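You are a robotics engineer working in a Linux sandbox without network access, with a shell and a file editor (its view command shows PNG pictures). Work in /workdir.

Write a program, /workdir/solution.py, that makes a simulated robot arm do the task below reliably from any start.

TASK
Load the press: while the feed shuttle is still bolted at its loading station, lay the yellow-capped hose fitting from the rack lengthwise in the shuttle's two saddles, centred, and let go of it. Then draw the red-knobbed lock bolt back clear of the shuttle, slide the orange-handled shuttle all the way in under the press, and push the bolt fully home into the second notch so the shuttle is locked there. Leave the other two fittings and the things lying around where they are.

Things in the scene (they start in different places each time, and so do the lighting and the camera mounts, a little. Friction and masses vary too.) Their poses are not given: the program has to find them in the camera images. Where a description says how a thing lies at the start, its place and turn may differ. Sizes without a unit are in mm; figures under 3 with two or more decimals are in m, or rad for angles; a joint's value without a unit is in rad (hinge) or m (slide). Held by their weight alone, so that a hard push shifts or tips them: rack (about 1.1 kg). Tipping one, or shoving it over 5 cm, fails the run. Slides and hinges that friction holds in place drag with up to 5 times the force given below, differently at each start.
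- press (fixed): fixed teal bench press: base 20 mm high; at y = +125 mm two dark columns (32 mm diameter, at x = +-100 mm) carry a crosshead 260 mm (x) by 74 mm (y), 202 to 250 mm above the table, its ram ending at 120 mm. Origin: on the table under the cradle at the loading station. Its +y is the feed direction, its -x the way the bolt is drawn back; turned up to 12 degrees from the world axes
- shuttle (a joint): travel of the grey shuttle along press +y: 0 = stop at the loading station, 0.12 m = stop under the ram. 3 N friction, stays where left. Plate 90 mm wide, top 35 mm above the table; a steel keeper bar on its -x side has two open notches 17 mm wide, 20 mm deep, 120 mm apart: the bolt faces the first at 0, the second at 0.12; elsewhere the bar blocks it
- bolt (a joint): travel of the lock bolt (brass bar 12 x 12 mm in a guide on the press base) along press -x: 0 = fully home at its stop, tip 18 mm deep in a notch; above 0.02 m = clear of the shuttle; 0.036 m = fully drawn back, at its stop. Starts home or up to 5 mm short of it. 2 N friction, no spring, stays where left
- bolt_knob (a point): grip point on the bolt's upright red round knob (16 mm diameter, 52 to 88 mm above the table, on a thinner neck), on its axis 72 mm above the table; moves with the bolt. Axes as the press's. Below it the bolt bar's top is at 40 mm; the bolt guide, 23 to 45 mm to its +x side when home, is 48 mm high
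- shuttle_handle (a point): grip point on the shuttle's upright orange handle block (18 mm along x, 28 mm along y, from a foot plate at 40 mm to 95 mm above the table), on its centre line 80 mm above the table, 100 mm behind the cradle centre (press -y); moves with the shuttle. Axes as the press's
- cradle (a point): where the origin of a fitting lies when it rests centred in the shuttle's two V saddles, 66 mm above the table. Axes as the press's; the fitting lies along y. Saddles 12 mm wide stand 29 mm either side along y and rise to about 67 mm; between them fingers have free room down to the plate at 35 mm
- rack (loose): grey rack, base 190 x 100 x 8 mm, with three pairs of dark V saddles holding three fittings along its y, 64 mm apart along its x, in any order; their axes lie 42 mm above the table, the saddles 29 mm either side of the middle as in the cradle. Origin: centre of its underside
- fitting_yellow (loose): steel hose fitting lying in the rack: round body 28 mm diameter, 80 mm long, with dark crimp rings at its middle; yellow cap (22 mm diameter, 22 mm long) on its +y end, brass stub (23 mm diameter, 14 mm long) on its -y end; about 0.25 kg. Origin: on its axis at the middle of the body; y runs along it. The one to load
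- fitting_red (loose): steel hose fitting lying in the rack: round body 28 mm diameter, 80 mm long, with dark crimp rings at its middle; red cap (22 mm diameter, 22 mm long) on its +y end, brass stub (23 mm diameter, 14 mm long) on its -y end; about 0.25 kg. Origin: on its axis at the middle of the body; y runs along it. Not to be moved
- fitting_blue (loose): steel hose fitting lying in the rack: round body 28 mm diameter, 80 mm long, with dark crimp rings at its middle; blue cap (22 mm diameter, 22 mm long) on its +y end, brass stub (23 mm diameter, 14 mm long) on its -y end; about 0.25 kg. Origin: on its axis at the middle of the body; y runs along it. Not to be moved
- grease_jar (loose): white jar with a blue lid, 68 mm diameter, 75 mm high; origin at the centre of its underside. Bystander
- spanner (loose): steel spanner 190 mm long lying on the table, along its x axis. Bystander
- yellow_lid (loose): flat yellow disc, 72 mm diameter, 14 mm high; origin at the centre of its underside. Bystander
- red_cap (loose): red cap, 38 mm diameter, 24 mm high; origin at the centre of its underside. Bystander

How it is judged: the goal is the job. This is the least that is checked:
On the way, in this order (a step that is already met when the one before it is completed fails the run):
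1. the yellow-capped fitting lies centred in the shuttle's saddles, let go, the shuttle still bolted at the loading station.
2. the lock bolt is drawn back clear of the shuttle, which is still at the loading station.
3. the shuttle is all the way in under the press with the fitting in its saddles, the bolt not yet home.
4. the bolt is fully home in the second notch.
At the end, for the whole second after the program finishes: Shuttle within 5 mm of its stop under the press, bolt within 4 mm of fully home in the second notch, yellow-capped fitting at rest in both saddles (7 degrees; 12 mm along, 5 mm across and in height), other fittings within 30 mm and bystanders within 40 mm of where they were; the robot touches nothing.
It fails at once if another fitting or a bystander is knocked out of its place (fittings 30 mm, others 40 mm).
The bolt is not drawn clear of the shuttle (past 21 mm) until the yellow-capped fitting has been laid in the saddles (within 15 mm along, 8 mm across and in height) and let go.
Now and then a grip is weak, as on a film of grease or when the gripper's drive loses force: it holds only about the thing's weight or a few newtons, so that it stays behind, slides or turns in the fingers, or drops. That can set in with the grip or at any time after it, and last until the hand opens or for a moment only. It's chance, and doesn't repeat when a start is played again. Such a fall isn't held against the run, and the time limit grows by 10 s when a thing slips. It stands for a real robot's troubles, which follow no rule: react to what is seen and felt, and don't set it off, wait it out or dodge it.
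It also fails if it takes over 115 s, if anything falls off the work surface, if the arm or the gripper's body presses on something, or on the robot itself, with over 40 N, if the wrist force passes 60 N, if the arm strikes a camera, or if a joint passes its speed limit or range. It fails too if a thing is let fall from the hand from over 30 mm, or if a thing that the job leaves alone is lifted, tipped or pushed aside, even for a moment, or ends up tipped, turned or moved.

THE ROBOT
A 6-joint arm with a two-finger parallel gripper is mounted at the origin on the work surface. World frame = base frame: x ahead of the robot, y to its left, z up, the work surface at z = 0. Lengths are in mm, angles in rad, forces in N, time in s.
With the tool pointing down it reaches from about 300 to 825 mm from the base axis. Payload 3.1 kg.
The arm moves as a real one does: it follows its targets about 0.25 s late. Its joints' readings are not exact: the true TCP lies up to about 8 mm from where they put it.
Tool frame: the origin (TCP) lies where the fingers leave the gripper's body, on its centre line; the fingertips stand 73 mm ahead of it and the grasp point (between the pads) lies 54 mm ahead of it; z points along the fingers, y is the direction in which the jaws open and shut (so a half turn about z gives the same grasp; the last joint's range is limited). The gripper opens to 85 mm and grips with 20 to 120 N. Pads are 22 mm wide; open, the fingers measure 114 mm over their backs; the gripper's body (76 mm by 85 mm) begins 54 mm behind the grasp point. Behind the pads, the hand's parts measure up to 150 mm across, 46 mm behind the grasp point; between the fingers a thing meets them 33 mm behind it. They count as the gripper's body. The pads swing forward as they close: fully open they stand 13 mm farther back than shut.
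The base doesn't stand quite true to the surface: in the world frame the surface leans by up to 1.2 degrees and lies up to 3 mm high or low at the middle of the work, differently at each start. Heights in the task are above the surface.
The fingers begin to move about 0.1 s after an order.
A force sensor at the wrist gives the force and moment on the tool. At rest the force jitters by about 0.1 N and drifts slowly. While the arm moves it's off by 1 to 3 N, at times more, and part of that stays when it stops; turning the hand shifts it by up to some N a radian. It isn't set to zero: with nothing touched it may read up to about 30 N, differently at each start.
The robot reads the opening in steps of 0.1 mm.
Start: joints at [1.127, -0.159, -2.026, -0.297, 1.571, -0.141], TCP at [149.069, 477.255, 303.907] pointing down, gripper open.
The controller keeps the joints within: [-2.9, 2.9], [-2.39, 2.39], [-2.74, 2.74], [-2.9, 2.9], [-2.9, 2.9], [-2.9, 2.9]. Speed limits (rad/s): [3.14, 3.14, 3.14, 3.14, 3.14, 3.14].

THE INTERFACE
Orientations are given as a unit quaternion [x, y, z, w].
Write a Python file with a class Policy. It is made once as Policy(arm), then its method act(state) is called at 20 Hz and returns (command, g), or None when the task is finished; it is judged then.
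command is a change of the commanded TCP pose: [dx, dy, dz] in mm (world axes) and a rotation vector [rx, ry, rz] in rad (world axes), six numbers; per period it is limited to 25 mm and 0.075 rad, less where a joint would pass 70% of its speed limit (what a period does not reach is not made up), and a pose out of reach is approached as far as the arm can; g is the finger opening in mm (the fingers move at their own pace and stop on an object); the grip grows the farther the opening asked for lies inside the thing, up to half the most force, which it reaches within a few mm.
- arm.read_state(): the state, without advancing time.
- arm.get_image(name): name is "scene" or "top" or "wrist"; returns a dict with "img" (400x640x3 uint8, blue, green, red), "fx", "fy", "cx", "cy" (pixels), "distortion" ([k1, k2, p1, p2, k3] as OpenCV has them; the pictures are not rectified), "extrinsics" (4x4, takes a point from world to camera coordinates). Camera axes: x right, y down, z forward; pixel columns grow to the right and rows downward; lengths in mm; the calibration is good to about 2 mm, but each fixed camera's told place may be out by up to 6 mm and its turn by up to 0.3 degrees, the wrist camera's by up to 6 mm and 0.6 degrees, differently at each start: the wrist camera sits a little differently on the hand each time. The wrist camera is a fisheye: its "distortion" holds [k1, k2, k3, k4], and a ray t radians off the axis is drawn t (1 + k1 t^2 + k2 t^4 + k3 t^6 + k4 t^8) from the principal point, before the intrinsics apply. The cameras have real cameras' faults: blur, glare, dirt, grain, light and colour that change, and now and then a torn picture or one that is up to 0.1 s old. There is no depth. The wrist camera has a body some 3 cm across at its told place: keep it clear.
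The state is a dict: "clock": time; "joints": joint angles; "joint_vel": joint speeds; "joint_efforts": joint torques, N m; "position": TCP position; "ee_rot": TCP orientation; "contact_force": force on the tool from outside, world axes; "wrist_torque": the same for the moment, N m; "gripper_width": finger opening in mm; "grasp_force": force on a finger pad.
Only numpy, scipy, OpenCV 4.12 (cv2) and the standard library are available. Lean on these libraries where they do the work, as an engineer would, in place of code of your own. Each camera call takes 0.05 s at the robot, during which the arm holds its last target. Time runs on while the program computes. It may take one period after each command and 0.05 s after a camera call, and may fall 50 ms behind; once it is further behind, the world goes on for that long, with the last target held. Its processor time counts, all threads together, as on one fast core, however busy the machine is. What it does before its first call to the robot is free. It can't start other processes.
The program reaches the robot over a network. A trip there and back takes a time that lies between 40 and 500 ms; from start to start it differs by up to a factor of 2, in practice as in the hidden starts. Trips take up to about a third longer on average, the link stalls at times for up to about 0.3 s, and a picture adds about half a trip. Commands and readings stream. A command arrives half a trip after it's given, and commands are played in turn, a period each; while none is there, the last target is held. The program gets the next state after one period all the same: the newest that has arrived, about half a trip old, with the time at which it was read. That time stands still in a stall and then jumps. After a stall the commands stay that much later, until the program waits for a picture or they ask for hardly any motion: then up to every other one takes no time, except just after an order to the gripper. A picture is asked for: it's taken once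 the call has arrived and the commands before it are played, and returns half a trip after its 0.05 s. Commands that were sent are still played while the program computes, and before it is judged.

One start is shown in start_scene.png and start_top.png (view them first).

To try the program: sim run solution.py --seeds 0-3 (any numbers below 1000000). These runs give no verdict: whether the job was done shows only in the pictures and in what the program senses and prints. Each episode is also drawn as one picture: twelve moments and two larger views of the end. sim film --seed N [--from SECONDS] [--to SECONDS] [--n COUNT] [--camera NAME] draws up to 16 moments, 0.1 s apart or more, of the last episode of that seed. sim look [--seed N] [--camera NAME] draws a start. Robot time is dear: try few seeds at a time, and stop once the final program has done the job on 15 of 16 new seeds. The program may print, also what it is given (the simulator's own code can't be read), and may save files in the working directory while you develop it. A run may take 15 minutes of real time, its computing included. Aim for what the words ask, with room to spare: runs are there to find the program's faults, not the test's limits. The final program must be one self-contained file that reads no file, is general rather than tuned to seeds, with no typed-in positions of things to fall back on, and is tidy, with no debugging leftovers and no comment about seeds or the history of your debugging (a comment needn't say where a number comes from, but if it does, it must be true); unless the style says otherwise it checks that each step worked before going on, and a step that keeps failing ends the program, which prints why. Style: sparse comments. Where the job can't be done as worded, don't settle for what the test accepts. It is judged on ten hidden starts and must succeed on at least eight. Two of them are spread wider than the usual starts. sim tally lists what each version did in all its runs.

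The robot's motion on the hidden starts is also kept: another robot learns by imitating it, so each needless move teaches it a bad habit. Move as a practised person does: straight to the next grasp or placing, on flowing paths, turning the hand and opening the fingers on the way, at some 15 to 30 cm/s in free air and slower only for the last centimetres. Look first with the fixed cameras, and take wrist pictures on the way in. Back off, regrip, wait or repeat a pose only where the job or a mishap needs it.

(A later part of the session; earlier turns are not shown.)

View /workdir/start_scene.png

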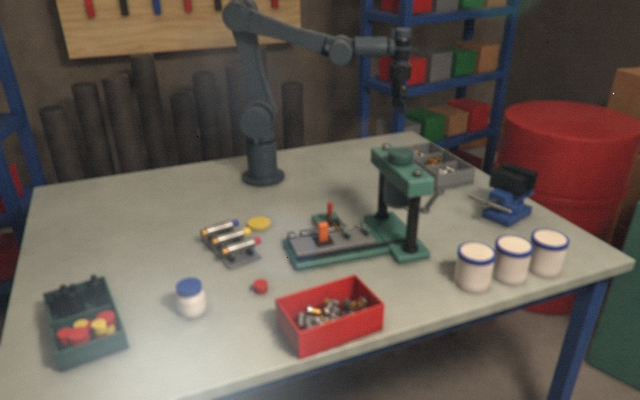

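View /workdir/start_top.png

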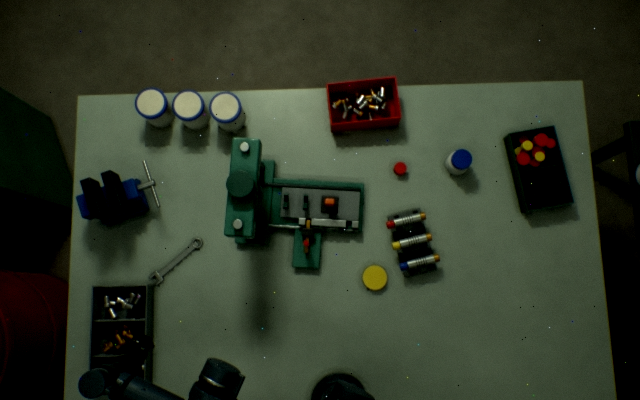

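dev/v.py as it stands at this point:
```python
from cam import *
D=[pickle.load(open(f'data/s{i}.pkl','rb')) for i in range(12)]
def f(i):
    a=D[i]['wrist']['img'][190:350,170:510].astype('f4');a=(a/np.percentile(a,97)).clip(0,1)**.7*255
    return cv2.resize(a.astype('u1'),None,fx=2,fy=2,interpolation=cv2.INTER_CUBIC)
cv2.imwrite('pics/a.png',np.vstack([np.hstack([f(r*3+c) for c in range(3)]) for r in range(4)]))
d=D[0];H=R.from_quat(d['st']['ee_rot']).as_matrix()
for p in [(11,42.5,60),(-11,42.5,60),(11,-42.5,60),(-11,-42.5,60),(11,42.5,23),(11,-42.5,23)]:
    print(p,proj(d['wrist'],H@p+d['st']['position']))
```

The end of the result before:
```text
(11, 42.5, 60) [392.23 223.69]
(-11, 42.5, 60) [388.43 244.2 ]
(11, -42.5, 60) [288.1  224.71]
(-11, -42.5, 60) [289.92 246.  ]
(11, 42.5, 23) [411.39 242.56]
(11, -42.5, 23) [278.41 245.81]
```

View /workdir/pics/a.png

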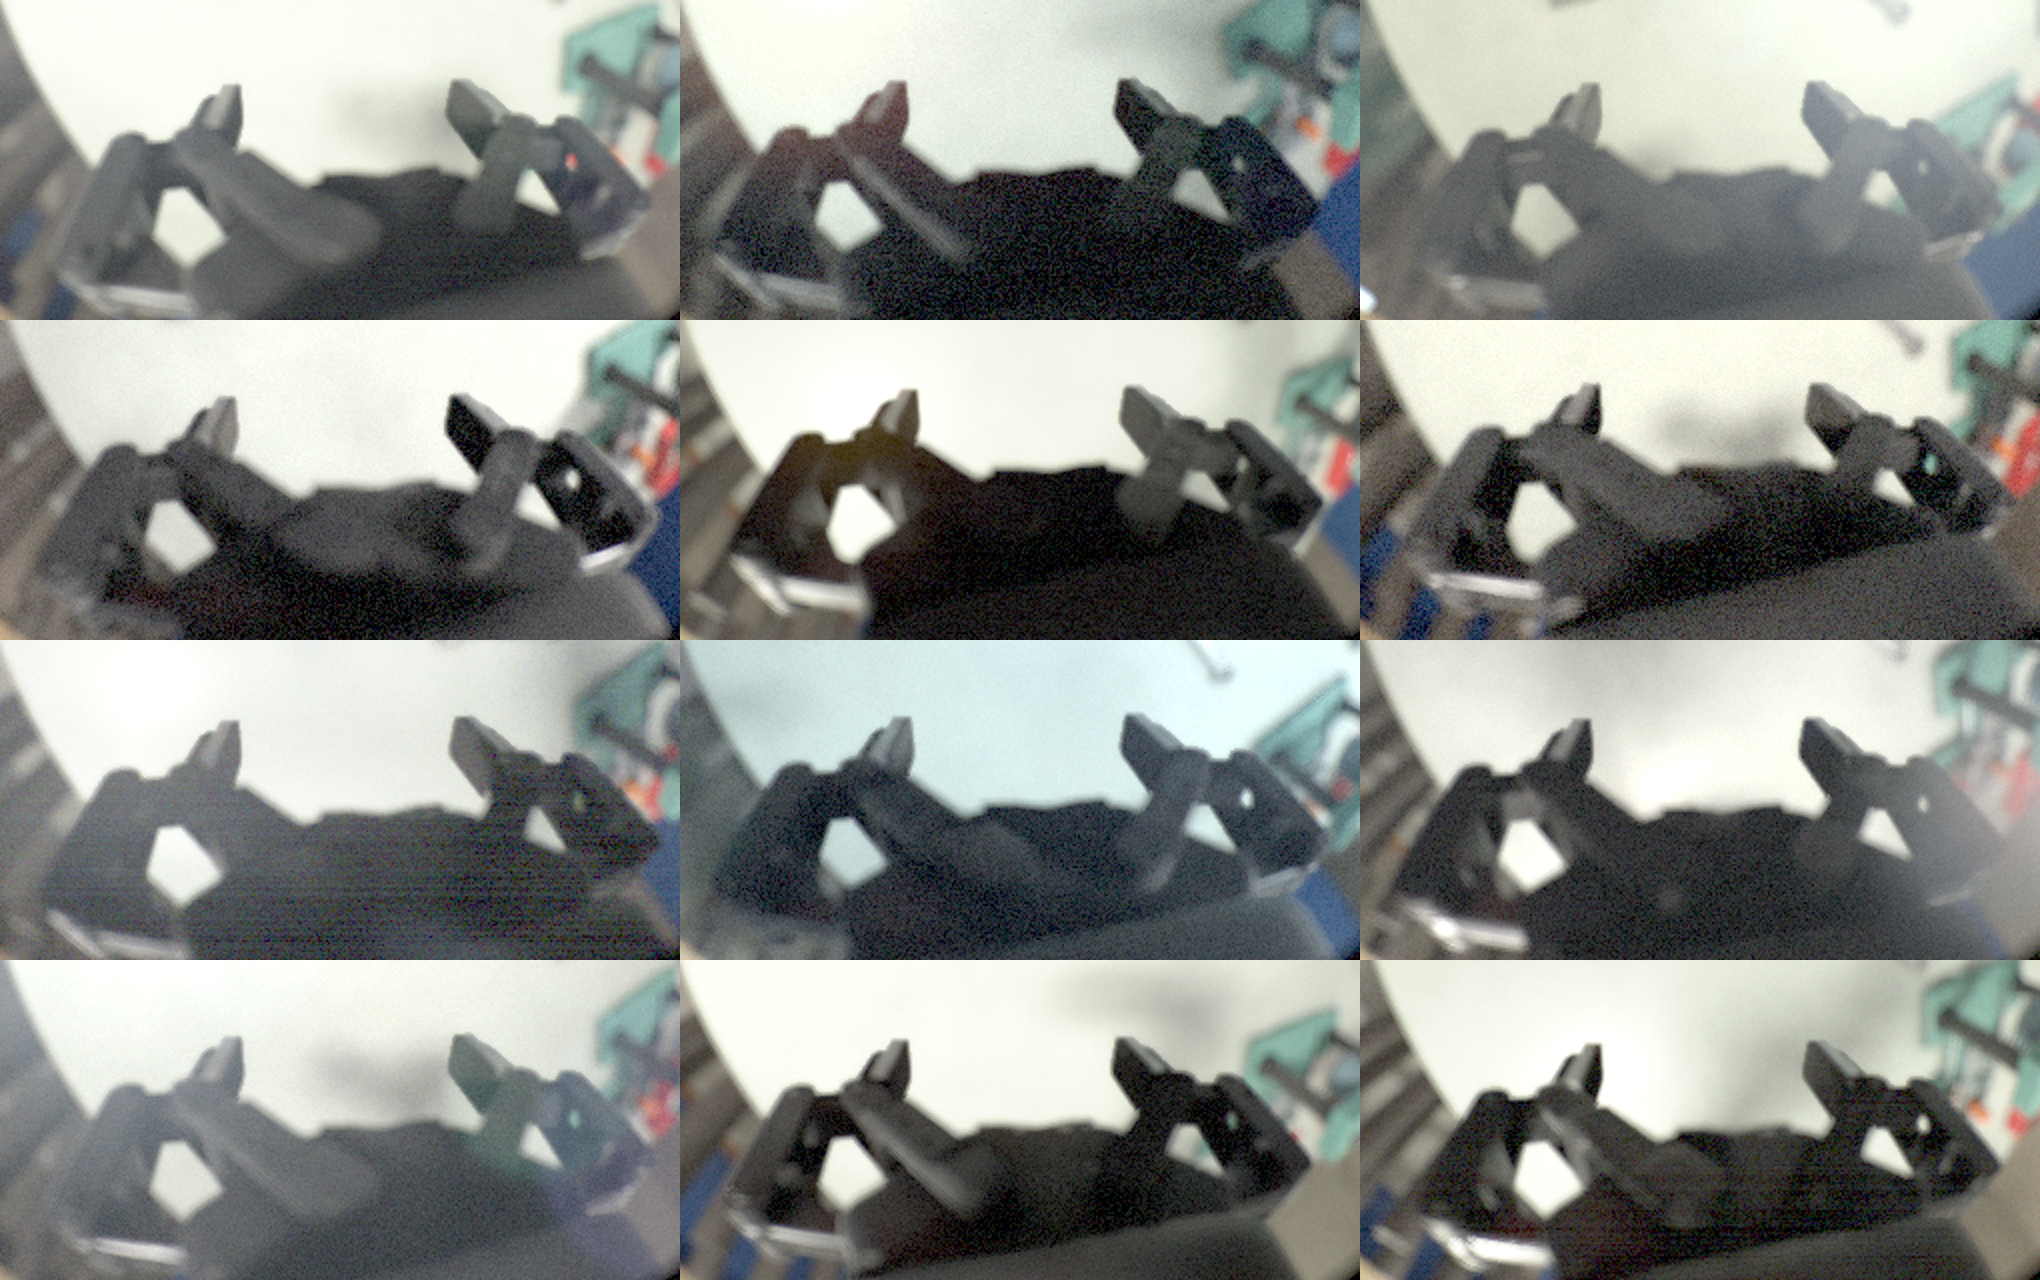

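```bash
cd /workdir; cat > dev/vis.py <<'E'
import itertools

import cv2
import numpy as np
from scipy.spatial.transform import Rotation

cv2.setNumThreads(1)

X, Y, Z = np.eye(3)

# Rough surface colours, BGR.
TABLE = (165, 170, 165)
TEAL = (90, 112, 50)
DEEP_TEAL = (60, 75, 38)
GREY = (105, 102, 102)
RACK_GREY = (70, 68, 68)
STEEL = (140, 138, 138)
DARK = (32, 30, 30)
BRASS = (35, 115, 170)
ORANGE = (35, 100, 225)
RED = (30, 30, 185)
YELLOW = (40, 180, 205)
BLUE = (175, 70, 25)


def box(x, y, z, colour):
    return np.array([x, y, z], float).T, None, colour


def cylinder(axis, centre, radius, span, colour):
    bounds = [(c - radius, c + radius) for c in centre]
    bounds.insert(axis, span)
    return np.array(bounds, float).T, axis, colour


def shifted(solids, offset):
    return [(bounds + offset, axis, colour) for bounds, axis, colour in solids]


KNOB = np.array([-122.0, -42.0, 72.0])
HANDLE = np.array([0.0, -100.0, 80.0])
CRADLE = np.array([0.0, 0.0, 66.0])
FRAME = [
    box((-73, 73), (-200, 72), (0, 20), TEAL),
    box((-130, 130), (72, 172), (0, 20), TEAL),
    box((-192, -73), (-82, -2), (0, 20), TEAL),
    box((-130, 130), (88, 162), (202, 250), TEAL),
    cylinder(2, (0, 125), 35, (250, 275), DEEP_TEAL),
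    cylinder(2, (0, 125), 35, (135, 202), RACK_GREY),
    cylinder(2, (-100, 125), 16, (20, 202), DARK),
    cylinder(2, (100, 125), 16, (20, 202), DARK),
    cylinder(2, (-100, 125), 12, (250, 262), STEEL),
    cylinder(2, (100, 125), 12, (250, 262), STEEL),
    box((46, 56), (-187, 165), (20, 32), DARK),
    box((-99, -77), (-58, -26), (20, 48), DARK),
]
SHUTTLE = [
    box((-45, 45), (-187, 44), (21, 35), GREY),
    box((-65, -45), (-33.5, -15), (24, 42), STEEL),
    box((-65, -45), (-153.5, -50.5), (24, 42), STEEL),
    box((-65, -45), (-187, -170.5), (24, 42), STEEL),
    box((-25, 25), (-125, -75), (35, 40), DARK),
    box((-9, 9), (-114, -86), (40, 95), ORANGE),
    box((-18, 18), (-35, -23), (35, 60), DARK),
    box((-18, 18), (23, 35), (35, 60), DARK),
]
BOLT = [
    box((-147, -47), (-48, -36), (28, 40), BRASS),
    cylinder(2, KNOB[:2], 8, (52, 88), RED),
]


def press_model(shuttle=0.0, bolt=2.0):
    return FRAME + shifted(SHUTTLE, shuttle * Y) + shifted(BOLT, -bolt * X)


def fitting_model(cap):
    return [cylinder(1, (0, 0), 14, (-40, 40), STEEL),
            cylinder(1, (0, 0), 11, (40, 62), cap),
            cylinder(1, (0, 0), 11.5, (-54, -40), BRASS)]


def rack_model(caps):
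    solids = [box((-95, 95), (-50, 50), (0, 8), RACK_GREY)]
    for x, cap in zip((-64, 0, 64), caps):
        solids += [box((x - 19, x + 19), (y - 6, y + 6), (8, 38), DARK) for y in (-29, 29)]
        if cap:
            solids += shifted(fitting_model(cap), (x, 0, 42))
    return solids


def pose(position, rotvec=(0, 0, 0)):
    T = np.eye(4)
    T[:3, :3] = cv2.Rodrigues(np.array(rotvec, float))[0]
    T[:3, 3] = position
    return T


def apply(T, points):
    return np.asarray(points, float) @ T[:3, :3].T + T[:3, 3]


def unit(v):
    return v / (np.linalg.norm(v, axis=-1, keepdims=True) + 1e-9)


def yaw_of(T):
    return np.arctan2(-T[0, 1], T[1, 1])


def features(bgr, floor=14.0):
    """Log brightness and two log colour ratios: their steps hardly depend on the light."""
    mix = np.float32([[.2, .2, .2], [0, -.8, .8], [-.7, .35, .35]])
    return np.log(np.float32(bgr) + np.float32(floor)) @ mix.T


class View:
    def __init__(self, shot):
        self.img = shot["img"]
        self.focal = np.array([shot["fx"], shot["fy"]])
        self.centre = np.array([shot["cx"], shot["cy"]])
        self.distortion = np.array(shot["distortion"], float)
        self.fisheye = len(self.distortion) == 4
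        self.extrinsics = np.array(shot["extrinsics"], float)
        self.hidden = None
        smooth = cv2.GaussianBlur(np.float32(self.img), (0, 0), 0.9 if self.fisheye else 0.6)
        self.features = features(smooth, 0.09 * np.percentile(smooth[100:300:4, 200:440:4], 80))

    @property
    def eye(self):
        return np.linalg.inv(self.extrinsics)[:3, 3]

    def project(self, points):
        p, k = apply(self.extrinsics, points), self.distortion
        r = np.hypot(p[..., 0], p[..., 1]) + 1e-9
        if self.fisheye:
            t = np.arctan2(r, p[..., 2])
            scale = t * np.polyval([*k[::-1], 1], t * t) / r
        else:
            scale = np.polyval([k[4], k[1], k[0], 1], (r / p[..., 2]) ** 2) / p[..., 2]
        return p[..., :2] * scale[..., None] * self.focal + self.centre

    def rays(self, pixels):
        undistort = cv2.fisheye.undistortPoints if self.fisheye else cv2.undistortPoints
        flat = ((np.reshape(pixels, (-1, 1, 2)) - self.centre) / self.focal)
        flat = undistort(flat, np.eye(3), self.distortion)[:, 0]
        return unit(np.c_[flat, np.ones(len(flat))]) @ self.extrinsics[:3, :3]

    def at_height(self, pixels, z):
        rays, eye = self.rays(pixels), self.eye
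        return eye + rays * (z - eye[2]) / rays[:, 2:]

    def sample(self, pixels):
        return cv2.remap(self.features, np.float32(pixels), None, cv2.INTER_LINEAR,
                         borderMode=cv2.BORDER_REPLICATE)

    def spots(self, colour, count):
        """Pixels of the strongest small patches of a colour."""
        hue = unit(features(colour)[1:])
        chroma = self.features[..., 1:] - np.median(self.features[100:350:4, 100:540:4, 1:], (0, 1))
        match = np.maximum(chroma @ hue - 1.5 * np.abs(chroma @ np.float32([-hue[1], hue[0]])), 0)
        blob = cv2.GaussianBlur(match, (0, 0), 2) - cv2.GaussianBlur(match, (0, 0), 6)
        rows, cols = np.nonzero((blob == cv2.dilate(blob, np.ones((13, 13)))) & (blob > 0.01))
        best = np.argsort(-blob[rows, cols])[:count]
        return np.c_[cols, rows][best].astype(float)


def cast(solids, eye, rays):
    """Distance to, and index of, the first solid on each ray (-1: none)."""
    rays = np.where(np.abs(rays) < 1e-9, 1e-9, rays)
    depth, index = np.full(len(rays), np.inf), np.full(len(rays), -1)
    for i, (bounds, axis, _) in enumerate(solids):
        a, b = (bounds[:, None] - eye) / rays
        enter, leave = np.minimum(a, b).max(1), np.maximum(a, b).min(1)
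        if axis is not None:
            across = [k for k in range(3) if k != axis]
            o, d = (eye - bounds.mean(0))[across], rays[:, across]
            dd = (d * d).sum(1)
            mid = -(d @ o) / dd
            half = mid ** 2 - (o @ o - (np.ptp(bounds[:, across[0]]) / 2) ** 2) / dd
            half = np.sqrt(np.maximum(half, 0))
            enter, leave = np.maximum(enter, mid - half), np.minimum(leave, mid + half)
        hit = (enter < leave) & (enter > 0) & (enter < depth)
        depth[hit], index[hit] = enter[hit], i
    return depth, index


def outline(solid, eye, step):
    """Points and tangents along a solid's edges and silhouette."""
    bounds, axis, _ = solid
    lines, points, tangents = [], [], []
    if axis is None:
        for k, i, j in itertools.product(range(3), (0, 1), (0, 1)):
            ends = bounds.copy()
            ends[:, k - 1], ends[:, k - 2] = bounds[i, k - 1], bounds[j, k - 2]
            lines.append(ends)
    else:
        along, centre = np.eye(3)[axis], bounds.mean(0)
        radius = np.ptp(bounds[:, axis - 1]) / 2
        ends = centre + np.outer(bounds[:, axis] - centre[axis], along)
        u = (eye - centre) * (1 - along)
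        graze = np.arccos(min(radius / np.linalg.norm(u), 1))
        u = unit(u)
        v = np.cross(along, u)
        lines += [ends + radius * (np.cos(a) * u + np.sin(a) * v) for a in (graze, -graze)]
        a = np.linspace(0, 2 * np.pi, max(12, int(6.3 * radius / step)), endpoint=False)[:, None]
        for end in ends:
            points.append(end + radius * (np.cos(a) * u + np.sin(a) * v))
            tangents.append(np.cos(a) * v - np.sin(a) * u)
    for start, end in lines:
        length = np.linalg.norm(end - start)
        n = max(1, round(min(length, np.sqrt(40 * length)) / step))
        points.append(start + (np.arange(n)[:, None] + 1) / (n + 1) * (end - start))
        tangents.append(np.tile((end - start) / length, (n, 1)))
    return np.vstack(points), np.vstack(tangents)


class Edges:
    """The colour boundaries that a model at about pose T shows in a view."""

    def __init__(self, view, solids, T, step, context=(), ground=TABLE):
        self.view = view
        eye = apply(np.linalg.inv(T), view.eye)
        parts = [outline(solid, eye, step) for solid in solids]
        owner = np.concatenate([np.full(len(p), i) for i, (p, _) in enumerate(parts)])
        points, tangents = (np.vstack(a) for a in zip(*parts))
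        distance = np.linalg.norm(points - eye, axis=1)
        side = unit(np.cross(points - eye, tangents)) * (distance[:, None] / view.focal[0])
        scene = list(solids) + list(context)
        rays = np.vstack([points + k * side for k in (1.2, -1.2, 0.05, -0.05)]) - eye
        depth, index = (a.reshape(4, -1) for a in cast(scene, eye, unit(rays)))
        palette = features([solid[2] for solid in scene] + [ground])
        change = palette[index[0]] - palette[index[1]]
        keep = ((depth[2:].min(0) > distance - 4) & (index[2:] == owner).any(0)
                & (index[2] != index[3]) & (np.linalg.norm(change, axis=1) > 0.12))
        pixels = view.project(apply(T, points))
        keep &= ((pixels > 3) & (pixels < np.array(view.img.shape[1::-1]) - 4)).all(1)
        if view.hidden:
            keep &= ~view.hidden(apply(T, points))
        along = unit(view.project(apply(T, points + tangents)) - pixels)
        normals = along[:, ::-1] * (1, -1)
        normals *= np.sign(((view.project(apply(T, points + side)) - pixels) * normals).sum(1))[:, None]
        self.points, self.normals, self.owner = points[keep], normals[keep], owner[keep]
        self.change = unit(change[keep])

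    def response(self, pixels, reach):
        """Strength of the expected colour step across each edge; pixels is (m, edges, 2)."""
        step = (self.view.sample(pixels + reach * self.normals)
                - self.view.sample(pixels - reach * self.normals))
        along = np.einsum("mnk,nk->mn", step, self.change)
        off = np.sqrt(np.maximum(np.einsum("mnk,mnk->mn", step, step) - along ** 2, 0))
        return np.maximum(along - 0.5 * off, 0)

    def scores(self, poses, reach=1.5):
        poses = np.asarray(poses)
        points = self.points @ poses[:, :3, :3].transpose(0, 2, 1) + poses[:, None, :3, 3]
        response = self.response(self.view.project(points), reach)
        return (response / (response + 0.12)).mean(1)

    def match(self, T, span):
        """Pixel offset to the best nearby image edge along each normal, and its weight."""
        offsets = np.arange(-span - 0.5, span + 0.6, 0.5)
        pixels = self.view.project(apply(T, self.points))
        response = self.response(pixels + offsets[:, None, None] * self.normals, 1.0)
        best = (response * np.exp(-0.5 * (offsets[:, None] / span) ** 2))[1:-1].argmax(0) + 1
        a, b, c = (response[best + k, np.arange(len(best))] for k in (-1, 0, 1))
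        fine = np.clip(0.5 * (c - a) / np.maximum(2 * b - a - c, 1e-6), -1, 1)
        return offsets[best] + 0.5 * fine, b ** 2 / (b ** 2 + 0.08 ** 2)


def refine(edge_sets, T, sigma, spans=(4, 3, 2, 2)):
    """Robust Gauss-Newton fit; sigma is the prior spread of (x, y, z, rx, ry, rz), model axes."""
    sigma, moved = np.array(sigma, float), np.zeros(6)
    for span in spans:
        rows, found = [], []
        for e in edge_sets:
            p = e.points
            motions = np.stack([p * 0 + a for a in (X, Y, Z)] + [np.cross(a, p) for a in (X, Y, Z)])
            flow = e.view.project(apply(T, p + 1e-3 * motions)) - e.view.project(apply(T, p))
            rows.append(1e3 * (flow * e.normals).sum(2).T * sigma)
            found.append(e.match(T, span))
        J, (offset, weight), step = np.vstack(rows), np.hstack(found), np.zeros(6)
        for scale in (span, span / 2, span / 3):
            w = weight / (1 + ((offset - J @ step) / scale) ** 2) ** 2
            step = np.linalg.solve(J.T * w @ J + np.eye(6), J.T @ (w * offset) - moved)
        moved += step
        T = T @ pose(*np.split(step * sigma, 2))
    return T


def around(T, xs, ys, zs=(0,), yaws=(0,)):
    shifts = np.array(list(itertools.product(xs, ys, zs)), float)
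    poses = np.repeat([pose((0, 0, 0), a * Z) for a in yaws], len(shifts), 0)
    poses[:, :3, 3] = np.tile(shifts, (len(yaws), 1))
    return T @ poses


def best_of(edges, poses, reach=1.5):
    scores = edges.scores(poses, reach)
    return scores.max(), poses[scores.argmax()]


def reachable(points):
    return [p for p in points if p[0] > 100 and 250 < np.hypot(*p[:2]) < 880]


def search(view, solids, anchor, spots, yaws):
    """Best pose of a model whose anchor point lies at one of the spots."""
    trials = [pose(spot, a * Z) @ pose(-anchor) for spot in spots for a in yaws]
    T = trials[len(yaws) // 2]
    for _ in range(2):
        edges = Edges(view, solids, T, 10)
        _, T = best_of(edges, trials, 2.5)
    return best_of(edges, around(T, (-4, 0, 4), (-4, 0, 4), yaws=(-.025, 0, .025)))


def find_press(top):
    anchor = HANDLE + 8 * Z
    spots = reachable(top.at_height(top.spots(ORANGE, 20), anchor[2]))[:5]
    yaws = np.radians(np.arange(-30, 31, 2))
    _, T = max((search(top, press_model(), anchor, [s], yaws) for s in spots), key=lambda r: r[0])
    edges = Edges(top, press_model(), T, 7)
    T = refine([edges], T, (20, 20, 3, .01, .01, .1))
    return edges.scores([T])[0], T


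def find_rack(top):
    found = []
    for colour in (RED, BLUE):
        spots = reachable(top.at_height(top.spots(colour, 25), 42))[:8]
        for caps in itertools.permutations((YELLOW, RED, BLUE)):
            anchor = np.array([64.0 * (caps.index(colour) - 1), 51, 42])
            found.append((*search(top, rack_model(caps), anchor, spots, np.radians(np.arange(-60, 61, 3))), caps))
    found.sort(key=lambda r: -r[0])
    _, T, caps = found[0]
    edges = Edges(top, rack_model(caps), T, 6)
    T = refine([edges], T, (20, 20, 1, .003, .003, .1))
    return edges.scores([T])[0], T, caps, [f[0] for f in found if f[2] != caps][0]
E
cat > dev/draw.py <<'E'
from vis import *
import pickle,time
np.set_printoptions(precision=2,suppress=True,linewidth=170)
def draw(view,items,roi,s,norm=True):
    x0,y0,x1,y1=roi;a=view.img[y0:y1,x0:x1].astype('f4')
    if norm:a=(a/np.percentile(a,98)).clip(0,1)**.8*255
    a=cv2.resize(a.astype('u1'),None,fx=s,fy=s,interpolation=cv2.INTER_CUBIC)
    for e,T in items:
        for p in view.project(apply(T,e.points)):
            q=(p-(x0,y0)+.5)*s-.5;cv2.circle(a,(round(q[0]),round(q[1])),1,(255,0,255),-1)
    return a
def show(T):return np.r_[T[:3,3],np.degrees(Rotation.from_matrix(T[:3,:3]).as_rotvec())]
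def grid(ims,n):
    ims=list(ims)
    while len(ims)%n:ims.append(ims[0]*0)
    return np.vstack([np.hstack(ims[i:i+n]) for i in range(0,len(ims),n)])
E
cat > dev/t1.py <<'E'
from draw import *
ims=[]
for i in range(12):
    d=pickle.load(open(f'data/s{i}.pkl','rb'));t=time.process_time()
    v=View(d['top']);s,P=find_press(v);t1=time.process_time();r,K,caps,r2=find_rack(v)
    print(i,round(s,2),show(P),round(r,2),round(r2,2),show(K),caps.index(YELLOW),round(t1-t,2),round(time.process_time()-t1,2))
    ims.append(draw(v,[(Edges(v,press_model(),P,9),P),(Edges(v,rack_model(caps),K,9),K)],(170,90,530,290),2))
cv2.imwrite('pics/a.png',grid(ims,3))
E
OMP_NUM_THREADS=1 python3 dev/t1.py
```

View /workdir/pics/a.png

```text
0 0.53 [572.15 148.26  -1.17   0.32   0.08  -3.89] 0.64 0.53 [ 442.26 -220.51   -0.03   -0.01    0.02    4.64] 2 1.61 1.21
1 0.58 [569.8  216.46  -1.67   0.67   0.55   9.96] 0.61 0.51 [ 441.07 -227.44   -0.08   -0.      0.02   -2.68] 0 1.13 0.73
2 0.57 [609.42 -18.16  -1.68   0.68  -0.44  -0.39] 0.58 0.51 [ 479.03 -438.49    0.01   -0.      0.    -10.52] 2 0.68 0.83
3 0.59 [647.8  142.87   0.97   0.01  -0.63   1.65] 0.58 0.5 [ 528.37 -242.96   -0.08   -0.01    0.01  -11.66] 0 0.33 0.81
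4 0.65 [642.94  59.33   0.74   0.04   0.03 -10.33] 0.59 0.49 [ 504.66 -348.62   -0.04    0.      0.02  -11.43] 1 0.49 0.92
5 0.58 [644.23 169.25  -3.19   0.93   0.01   1.77] 0.63 0.52 [ 552.12 -258.18   -0.09   -0.      0.02    6.82] 2 0.35 1.06
6 0.63 [615.25 126.94   0.56   0.13  -0.14   7.88] 0.67 0.58 [ 532.42 -285.94   -0.05    0.      0.01   -9.09] 0 0.49 0.89
7 0.63 [630.66  43.38  -0.16   0.78  -0.2    8.17] 0.56 0.49 [ 537.87 -376.78   -0.11    0.      0.02    0.87] 1 0.57 0.91
8 0.66 [622.05 186.77   0.59   0.13   0.02   5.91] 0.72 0.62 [ 540.37 -262.34    0.03   -0.     -0.01   -4.81] 0 0.35 0.96
9 0.58 [680.36  99.31  -1.92  -0.07   0.67   6.1 ] 0.58 0.49 [ 557.23 -263.01   -0.06   -0.01    0.01   14.44] 2 0.63 1.03
10 0.63 [570.06  59.88  -0.63   0.65   0.52  -8.67] 0.64 0.5 [ 426.74 -336.37   -0.09    0.      0.01   11.79] 0 0.38 1.01
11 0.5 [572.1  154.6   -0.63  -0.29  -0.44  -1.88] 0.4 0.32 [ 503.85 -278.37    0.03    0.      0.     -2.95] 1 0.71 0.99
```

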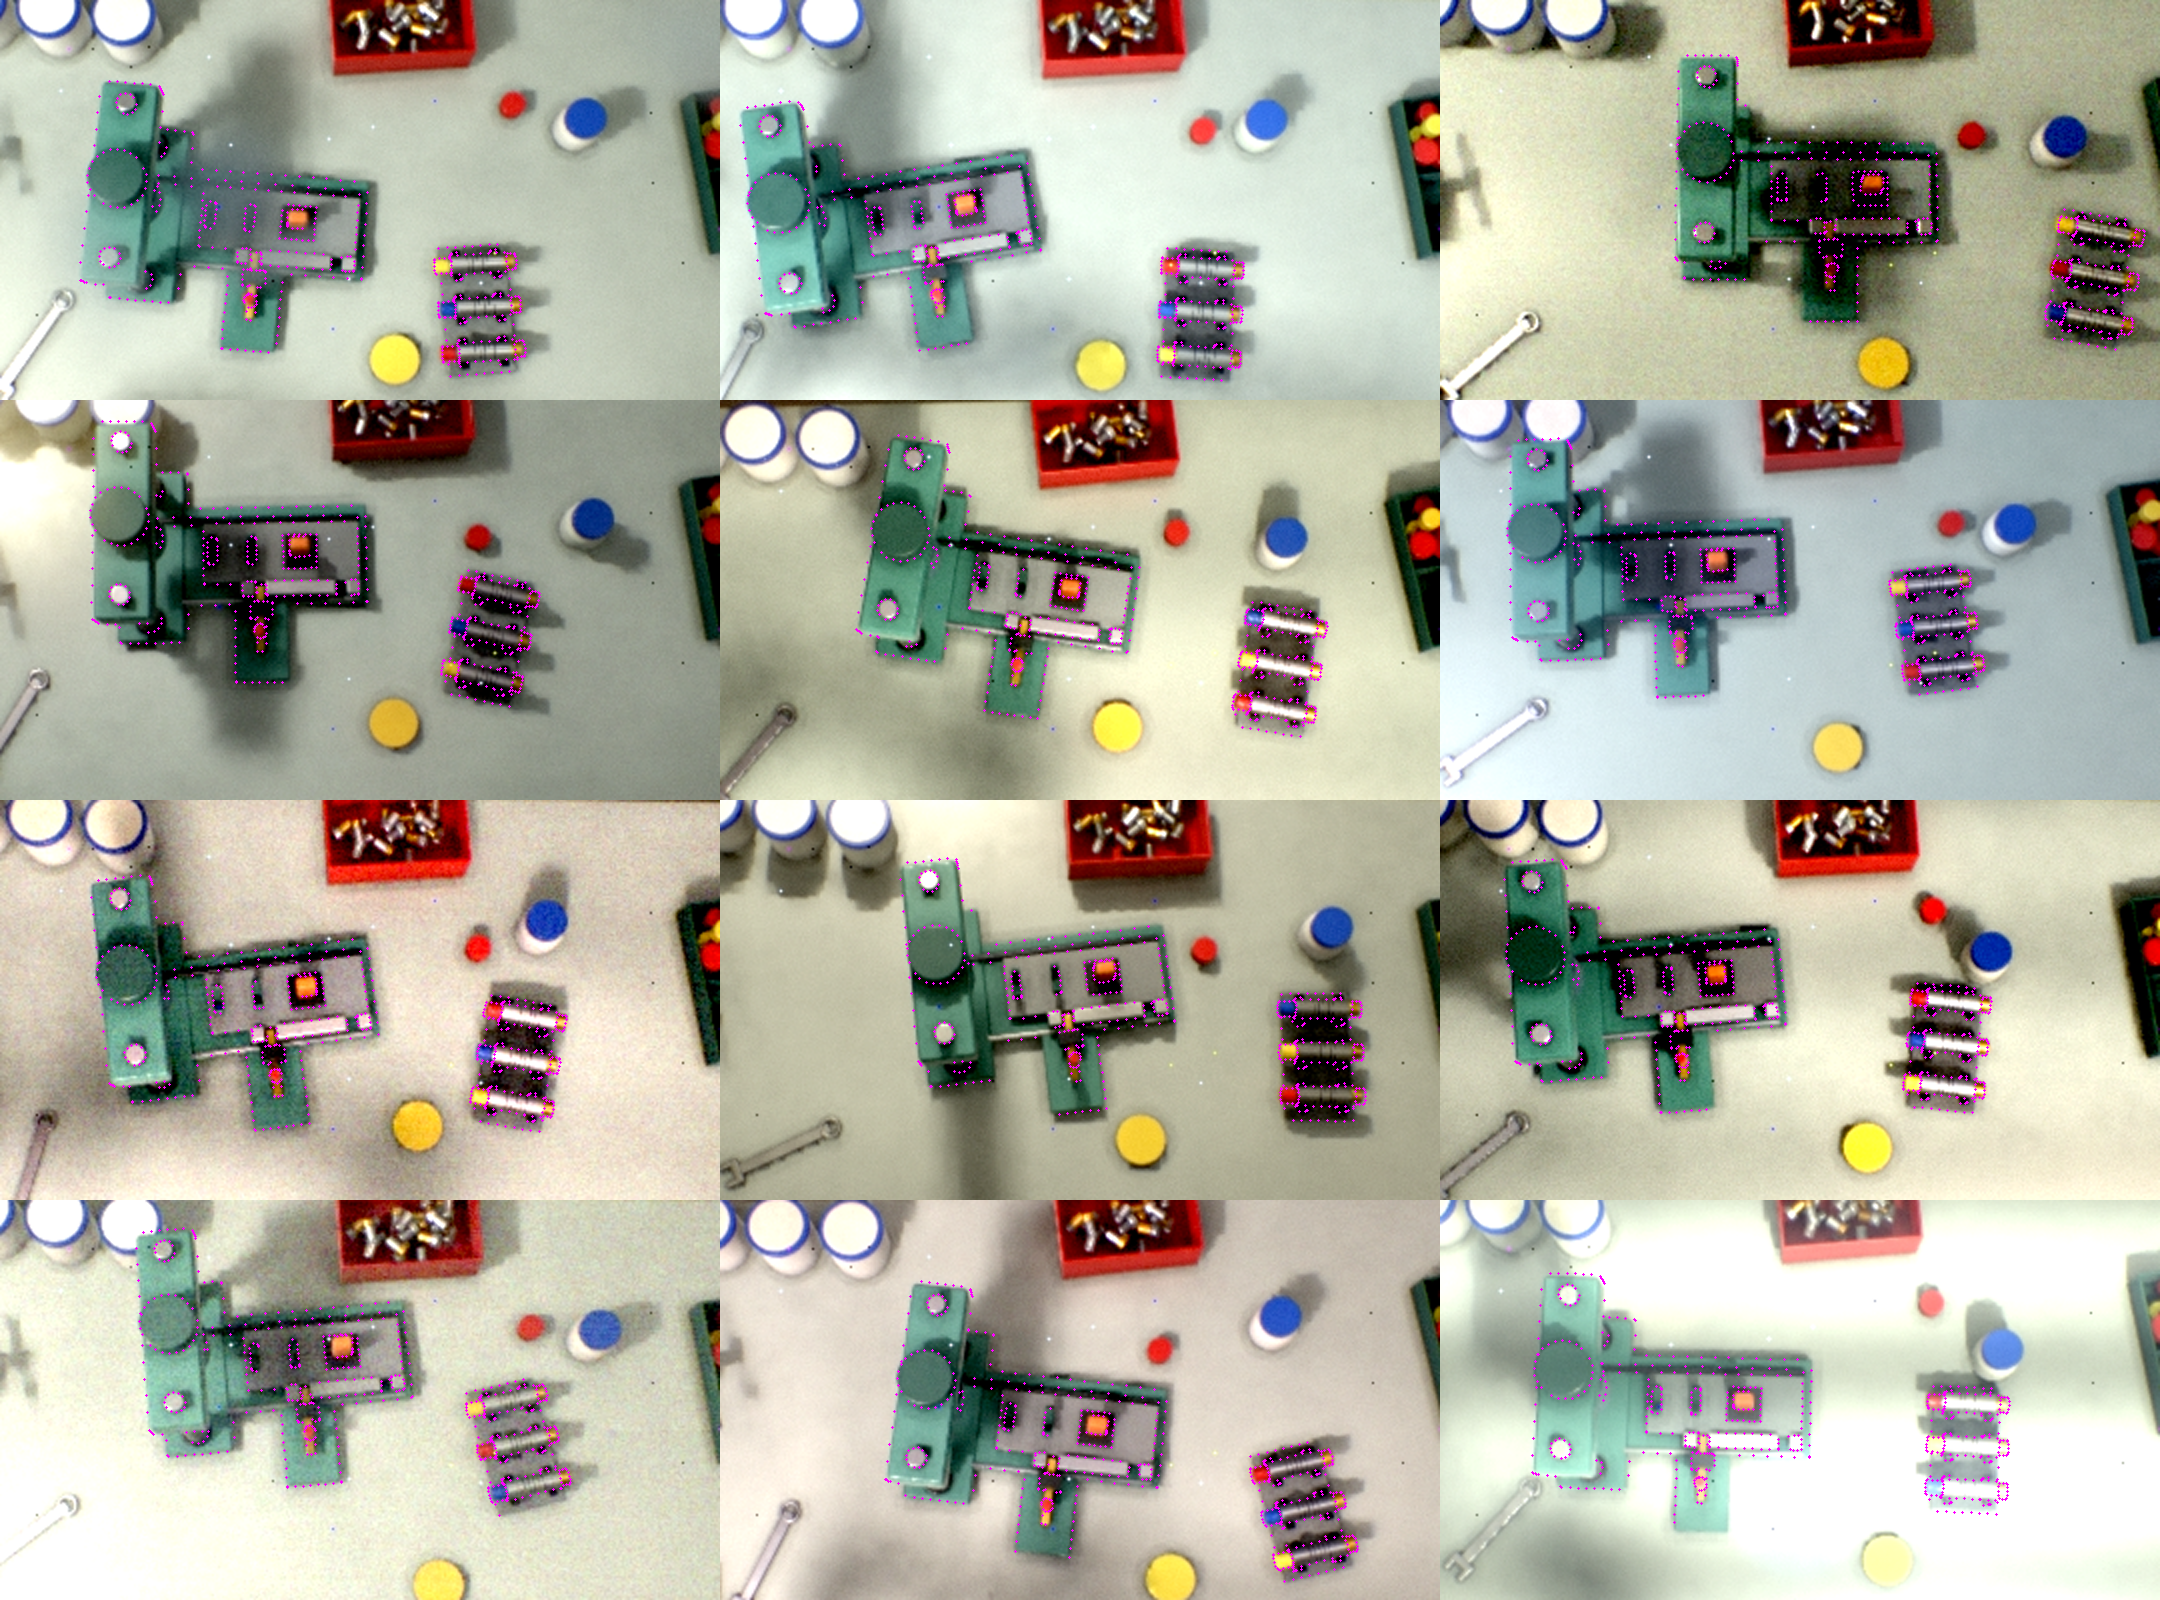

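```bash
cd /workdir; cat > dev/survey_tail.py <<'E'

import pickle
def down(yaw): return Rotation.from_euler('z',yaw-np.pi/2)*Rotation.from_euler('x',np.pi)
class Policy:
    def __init__(s,arm):
        s.arm=arm;s.gen=s.job();s.log=[];s.shots={};s.g=85
        s.p=np.array([149.069,477.255,303.907])
    def act(s,st):
        s.st=st
        r=next(s.gen,None)
        s.log.append((st,s.p.copy(),s.R.as_quat(),s.g))
        if r is None: pickle.dump((s.shots,s.log,s.P,s.K,s.caps),open(f'data/v_{s.P[0,3]:.0f}_{s.P[1,3]:.0f}.pkl','wb'))
        return r
    def shot(s,k,n='wrist'):
        c=s.arm.get_image(n);c['st']=s.arm.read_state();s.shots[k]=c
    def go(s,p,yaw,v=250,wait=16):
        R=down(yaw);rv=(R*s.R.inv()).as_rotvec();d=p-s.p
        n=int(max(np.linalg.norm(d)/v,np.linalg.norm(rv)/.8,.5)*20)
        u=np.diff((1-np.cos(np.linspace(0,np.pi,n+1)))/2)
        for k in u:
            s.p=s.p+k*d;s.R=Rotation.from_rotvec(k*rv)*s.R
            yield np.r_[k*d,k*rv],s.g
        for k in range(wait): yield np.zeros(6),s.g
    def job(s):
        s.R=down(1.127+.141+np.pi/2)
        s.shot('top','top');s.shot('start');v=View(s.shots['top'])
        _,P=find_press(v);_,K,caps,_=find_rack(v);s.P,s.K,s.caps=P,K,caps
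        P=pose(P[:3,3]*(1,1,0),yaw_of(P)*Z)
        x=64*(caps.index(YELLOW)-1);a=yaw_of(K);b=yaw_of(P)
        s.g=50
        yield from s.go(np.array([330,100,330.]),1.3,wait=0)
        yield from s.go(apply(K,(x,0,215)),a,wait=0);s.shot('rack_moving');
        yield from s.go(apply(K,(x,0,215)),a,wait=0);s.shot('rack215')
        yield from s.go(apply(K,(x,0,160)),a);s.shot('rack160')
        for i,t in enumerate((0,1.4,2.8)):
            yield from s.go(apply(K,(0,0,190)),a+t);s.shot(f'rackturn{i}')
        s.g=28
        yield from s.go(apply(P,(0,-130,200)),b);s.shot('press-130')
        yield from s.go(apply(P,(0,-50,200)),b);s.shot('press-50')
        yield from s.go(apply(P,(0,0,170)),b);s.shot('press0');s.shot('top2','top');s.shot('scene2','scene')
        s.g=42
        yield from s.go(apply(P,(-122,-42,185)),b);s.shot('pressknob')
        s.g=0
        yield from s.go(apply(P,(-60,-160,185)),b,wait=0)
        yield from s.go(apply(P,(0,-160,130)),b);s.shot('presstouch0')
        f0=s.st['contact_force']
        for i in range(150):
            if s.st['contact_force'][2]-f0[2]>12:break
            s.p=s.p-.4*Z;yield np.r_[0,0,-.4,0,0,0],s.g
        yield from s.go(s.p,b,wait=4);s.shot('presstouch1')
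        yield from s.go(s.p+20*Z,b,v=10,wait=4)
E
cat dev/vis.py dev/survey_tail.py > dev/survey.py; time sim run dev/survey.py --seeds 3-6; ls data
```

```text
seed 3: ran (39.33 s, 1.66 s of it while the program computed)
  peaks (forces smoothed over 0.04 s; joint_speed as a share of its limit): {'wrist_N': 43.11, 'joint_speed': 0.46}
seed 4: ran (37.43 s, 1.38 s of it while the program computed)
  peaks (forces smoothed over 0.04 s; joint_speed as a share of its limit): {'wrist_N': 58.08, 'joint_speed': 0.46}
seed 5: ran (40.48 s, 2.53 s of it while the program computed)
  peaks (forces smoothed over 0.04 s; joint_speed as a share of its limit): {'wrist_N': 42.27, 'joint_speed': 0.46}
seed 6: stopped at 35.66 s: the force at the wrist passed 60 N (35.66 s, 1.48 s of it while the program computed)
  peaks (forces smoothed over 0.04 s; joint_speed as a share of its limit): {'wrist_N': 60.01, 'joint_speed': 0.47}
seed 3 drawn, picture: /workdir/pics/film_16_3.png
seed 4 drawn, picture: /workdir/pics/film_16_4.png
seed 5 drawn, picture: /workdir/pics/film_16_5.png
seed 6 drawn, picture: /workdir/pics/film_16_6.png
4 run
s0.pkl
s1.pkl
s10.pkl
s11.pkl
s2.pkl
s3.pkl
s4.pkl
s5.pkl
s6.pkl
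s7.pkl
s8.pkl
s9.pkl
v_643_59.pkl
v_644_169.pkl
v_648_143.pkl

real	2m19.919s
user	0m0.033s
sys	0m0.012s
```

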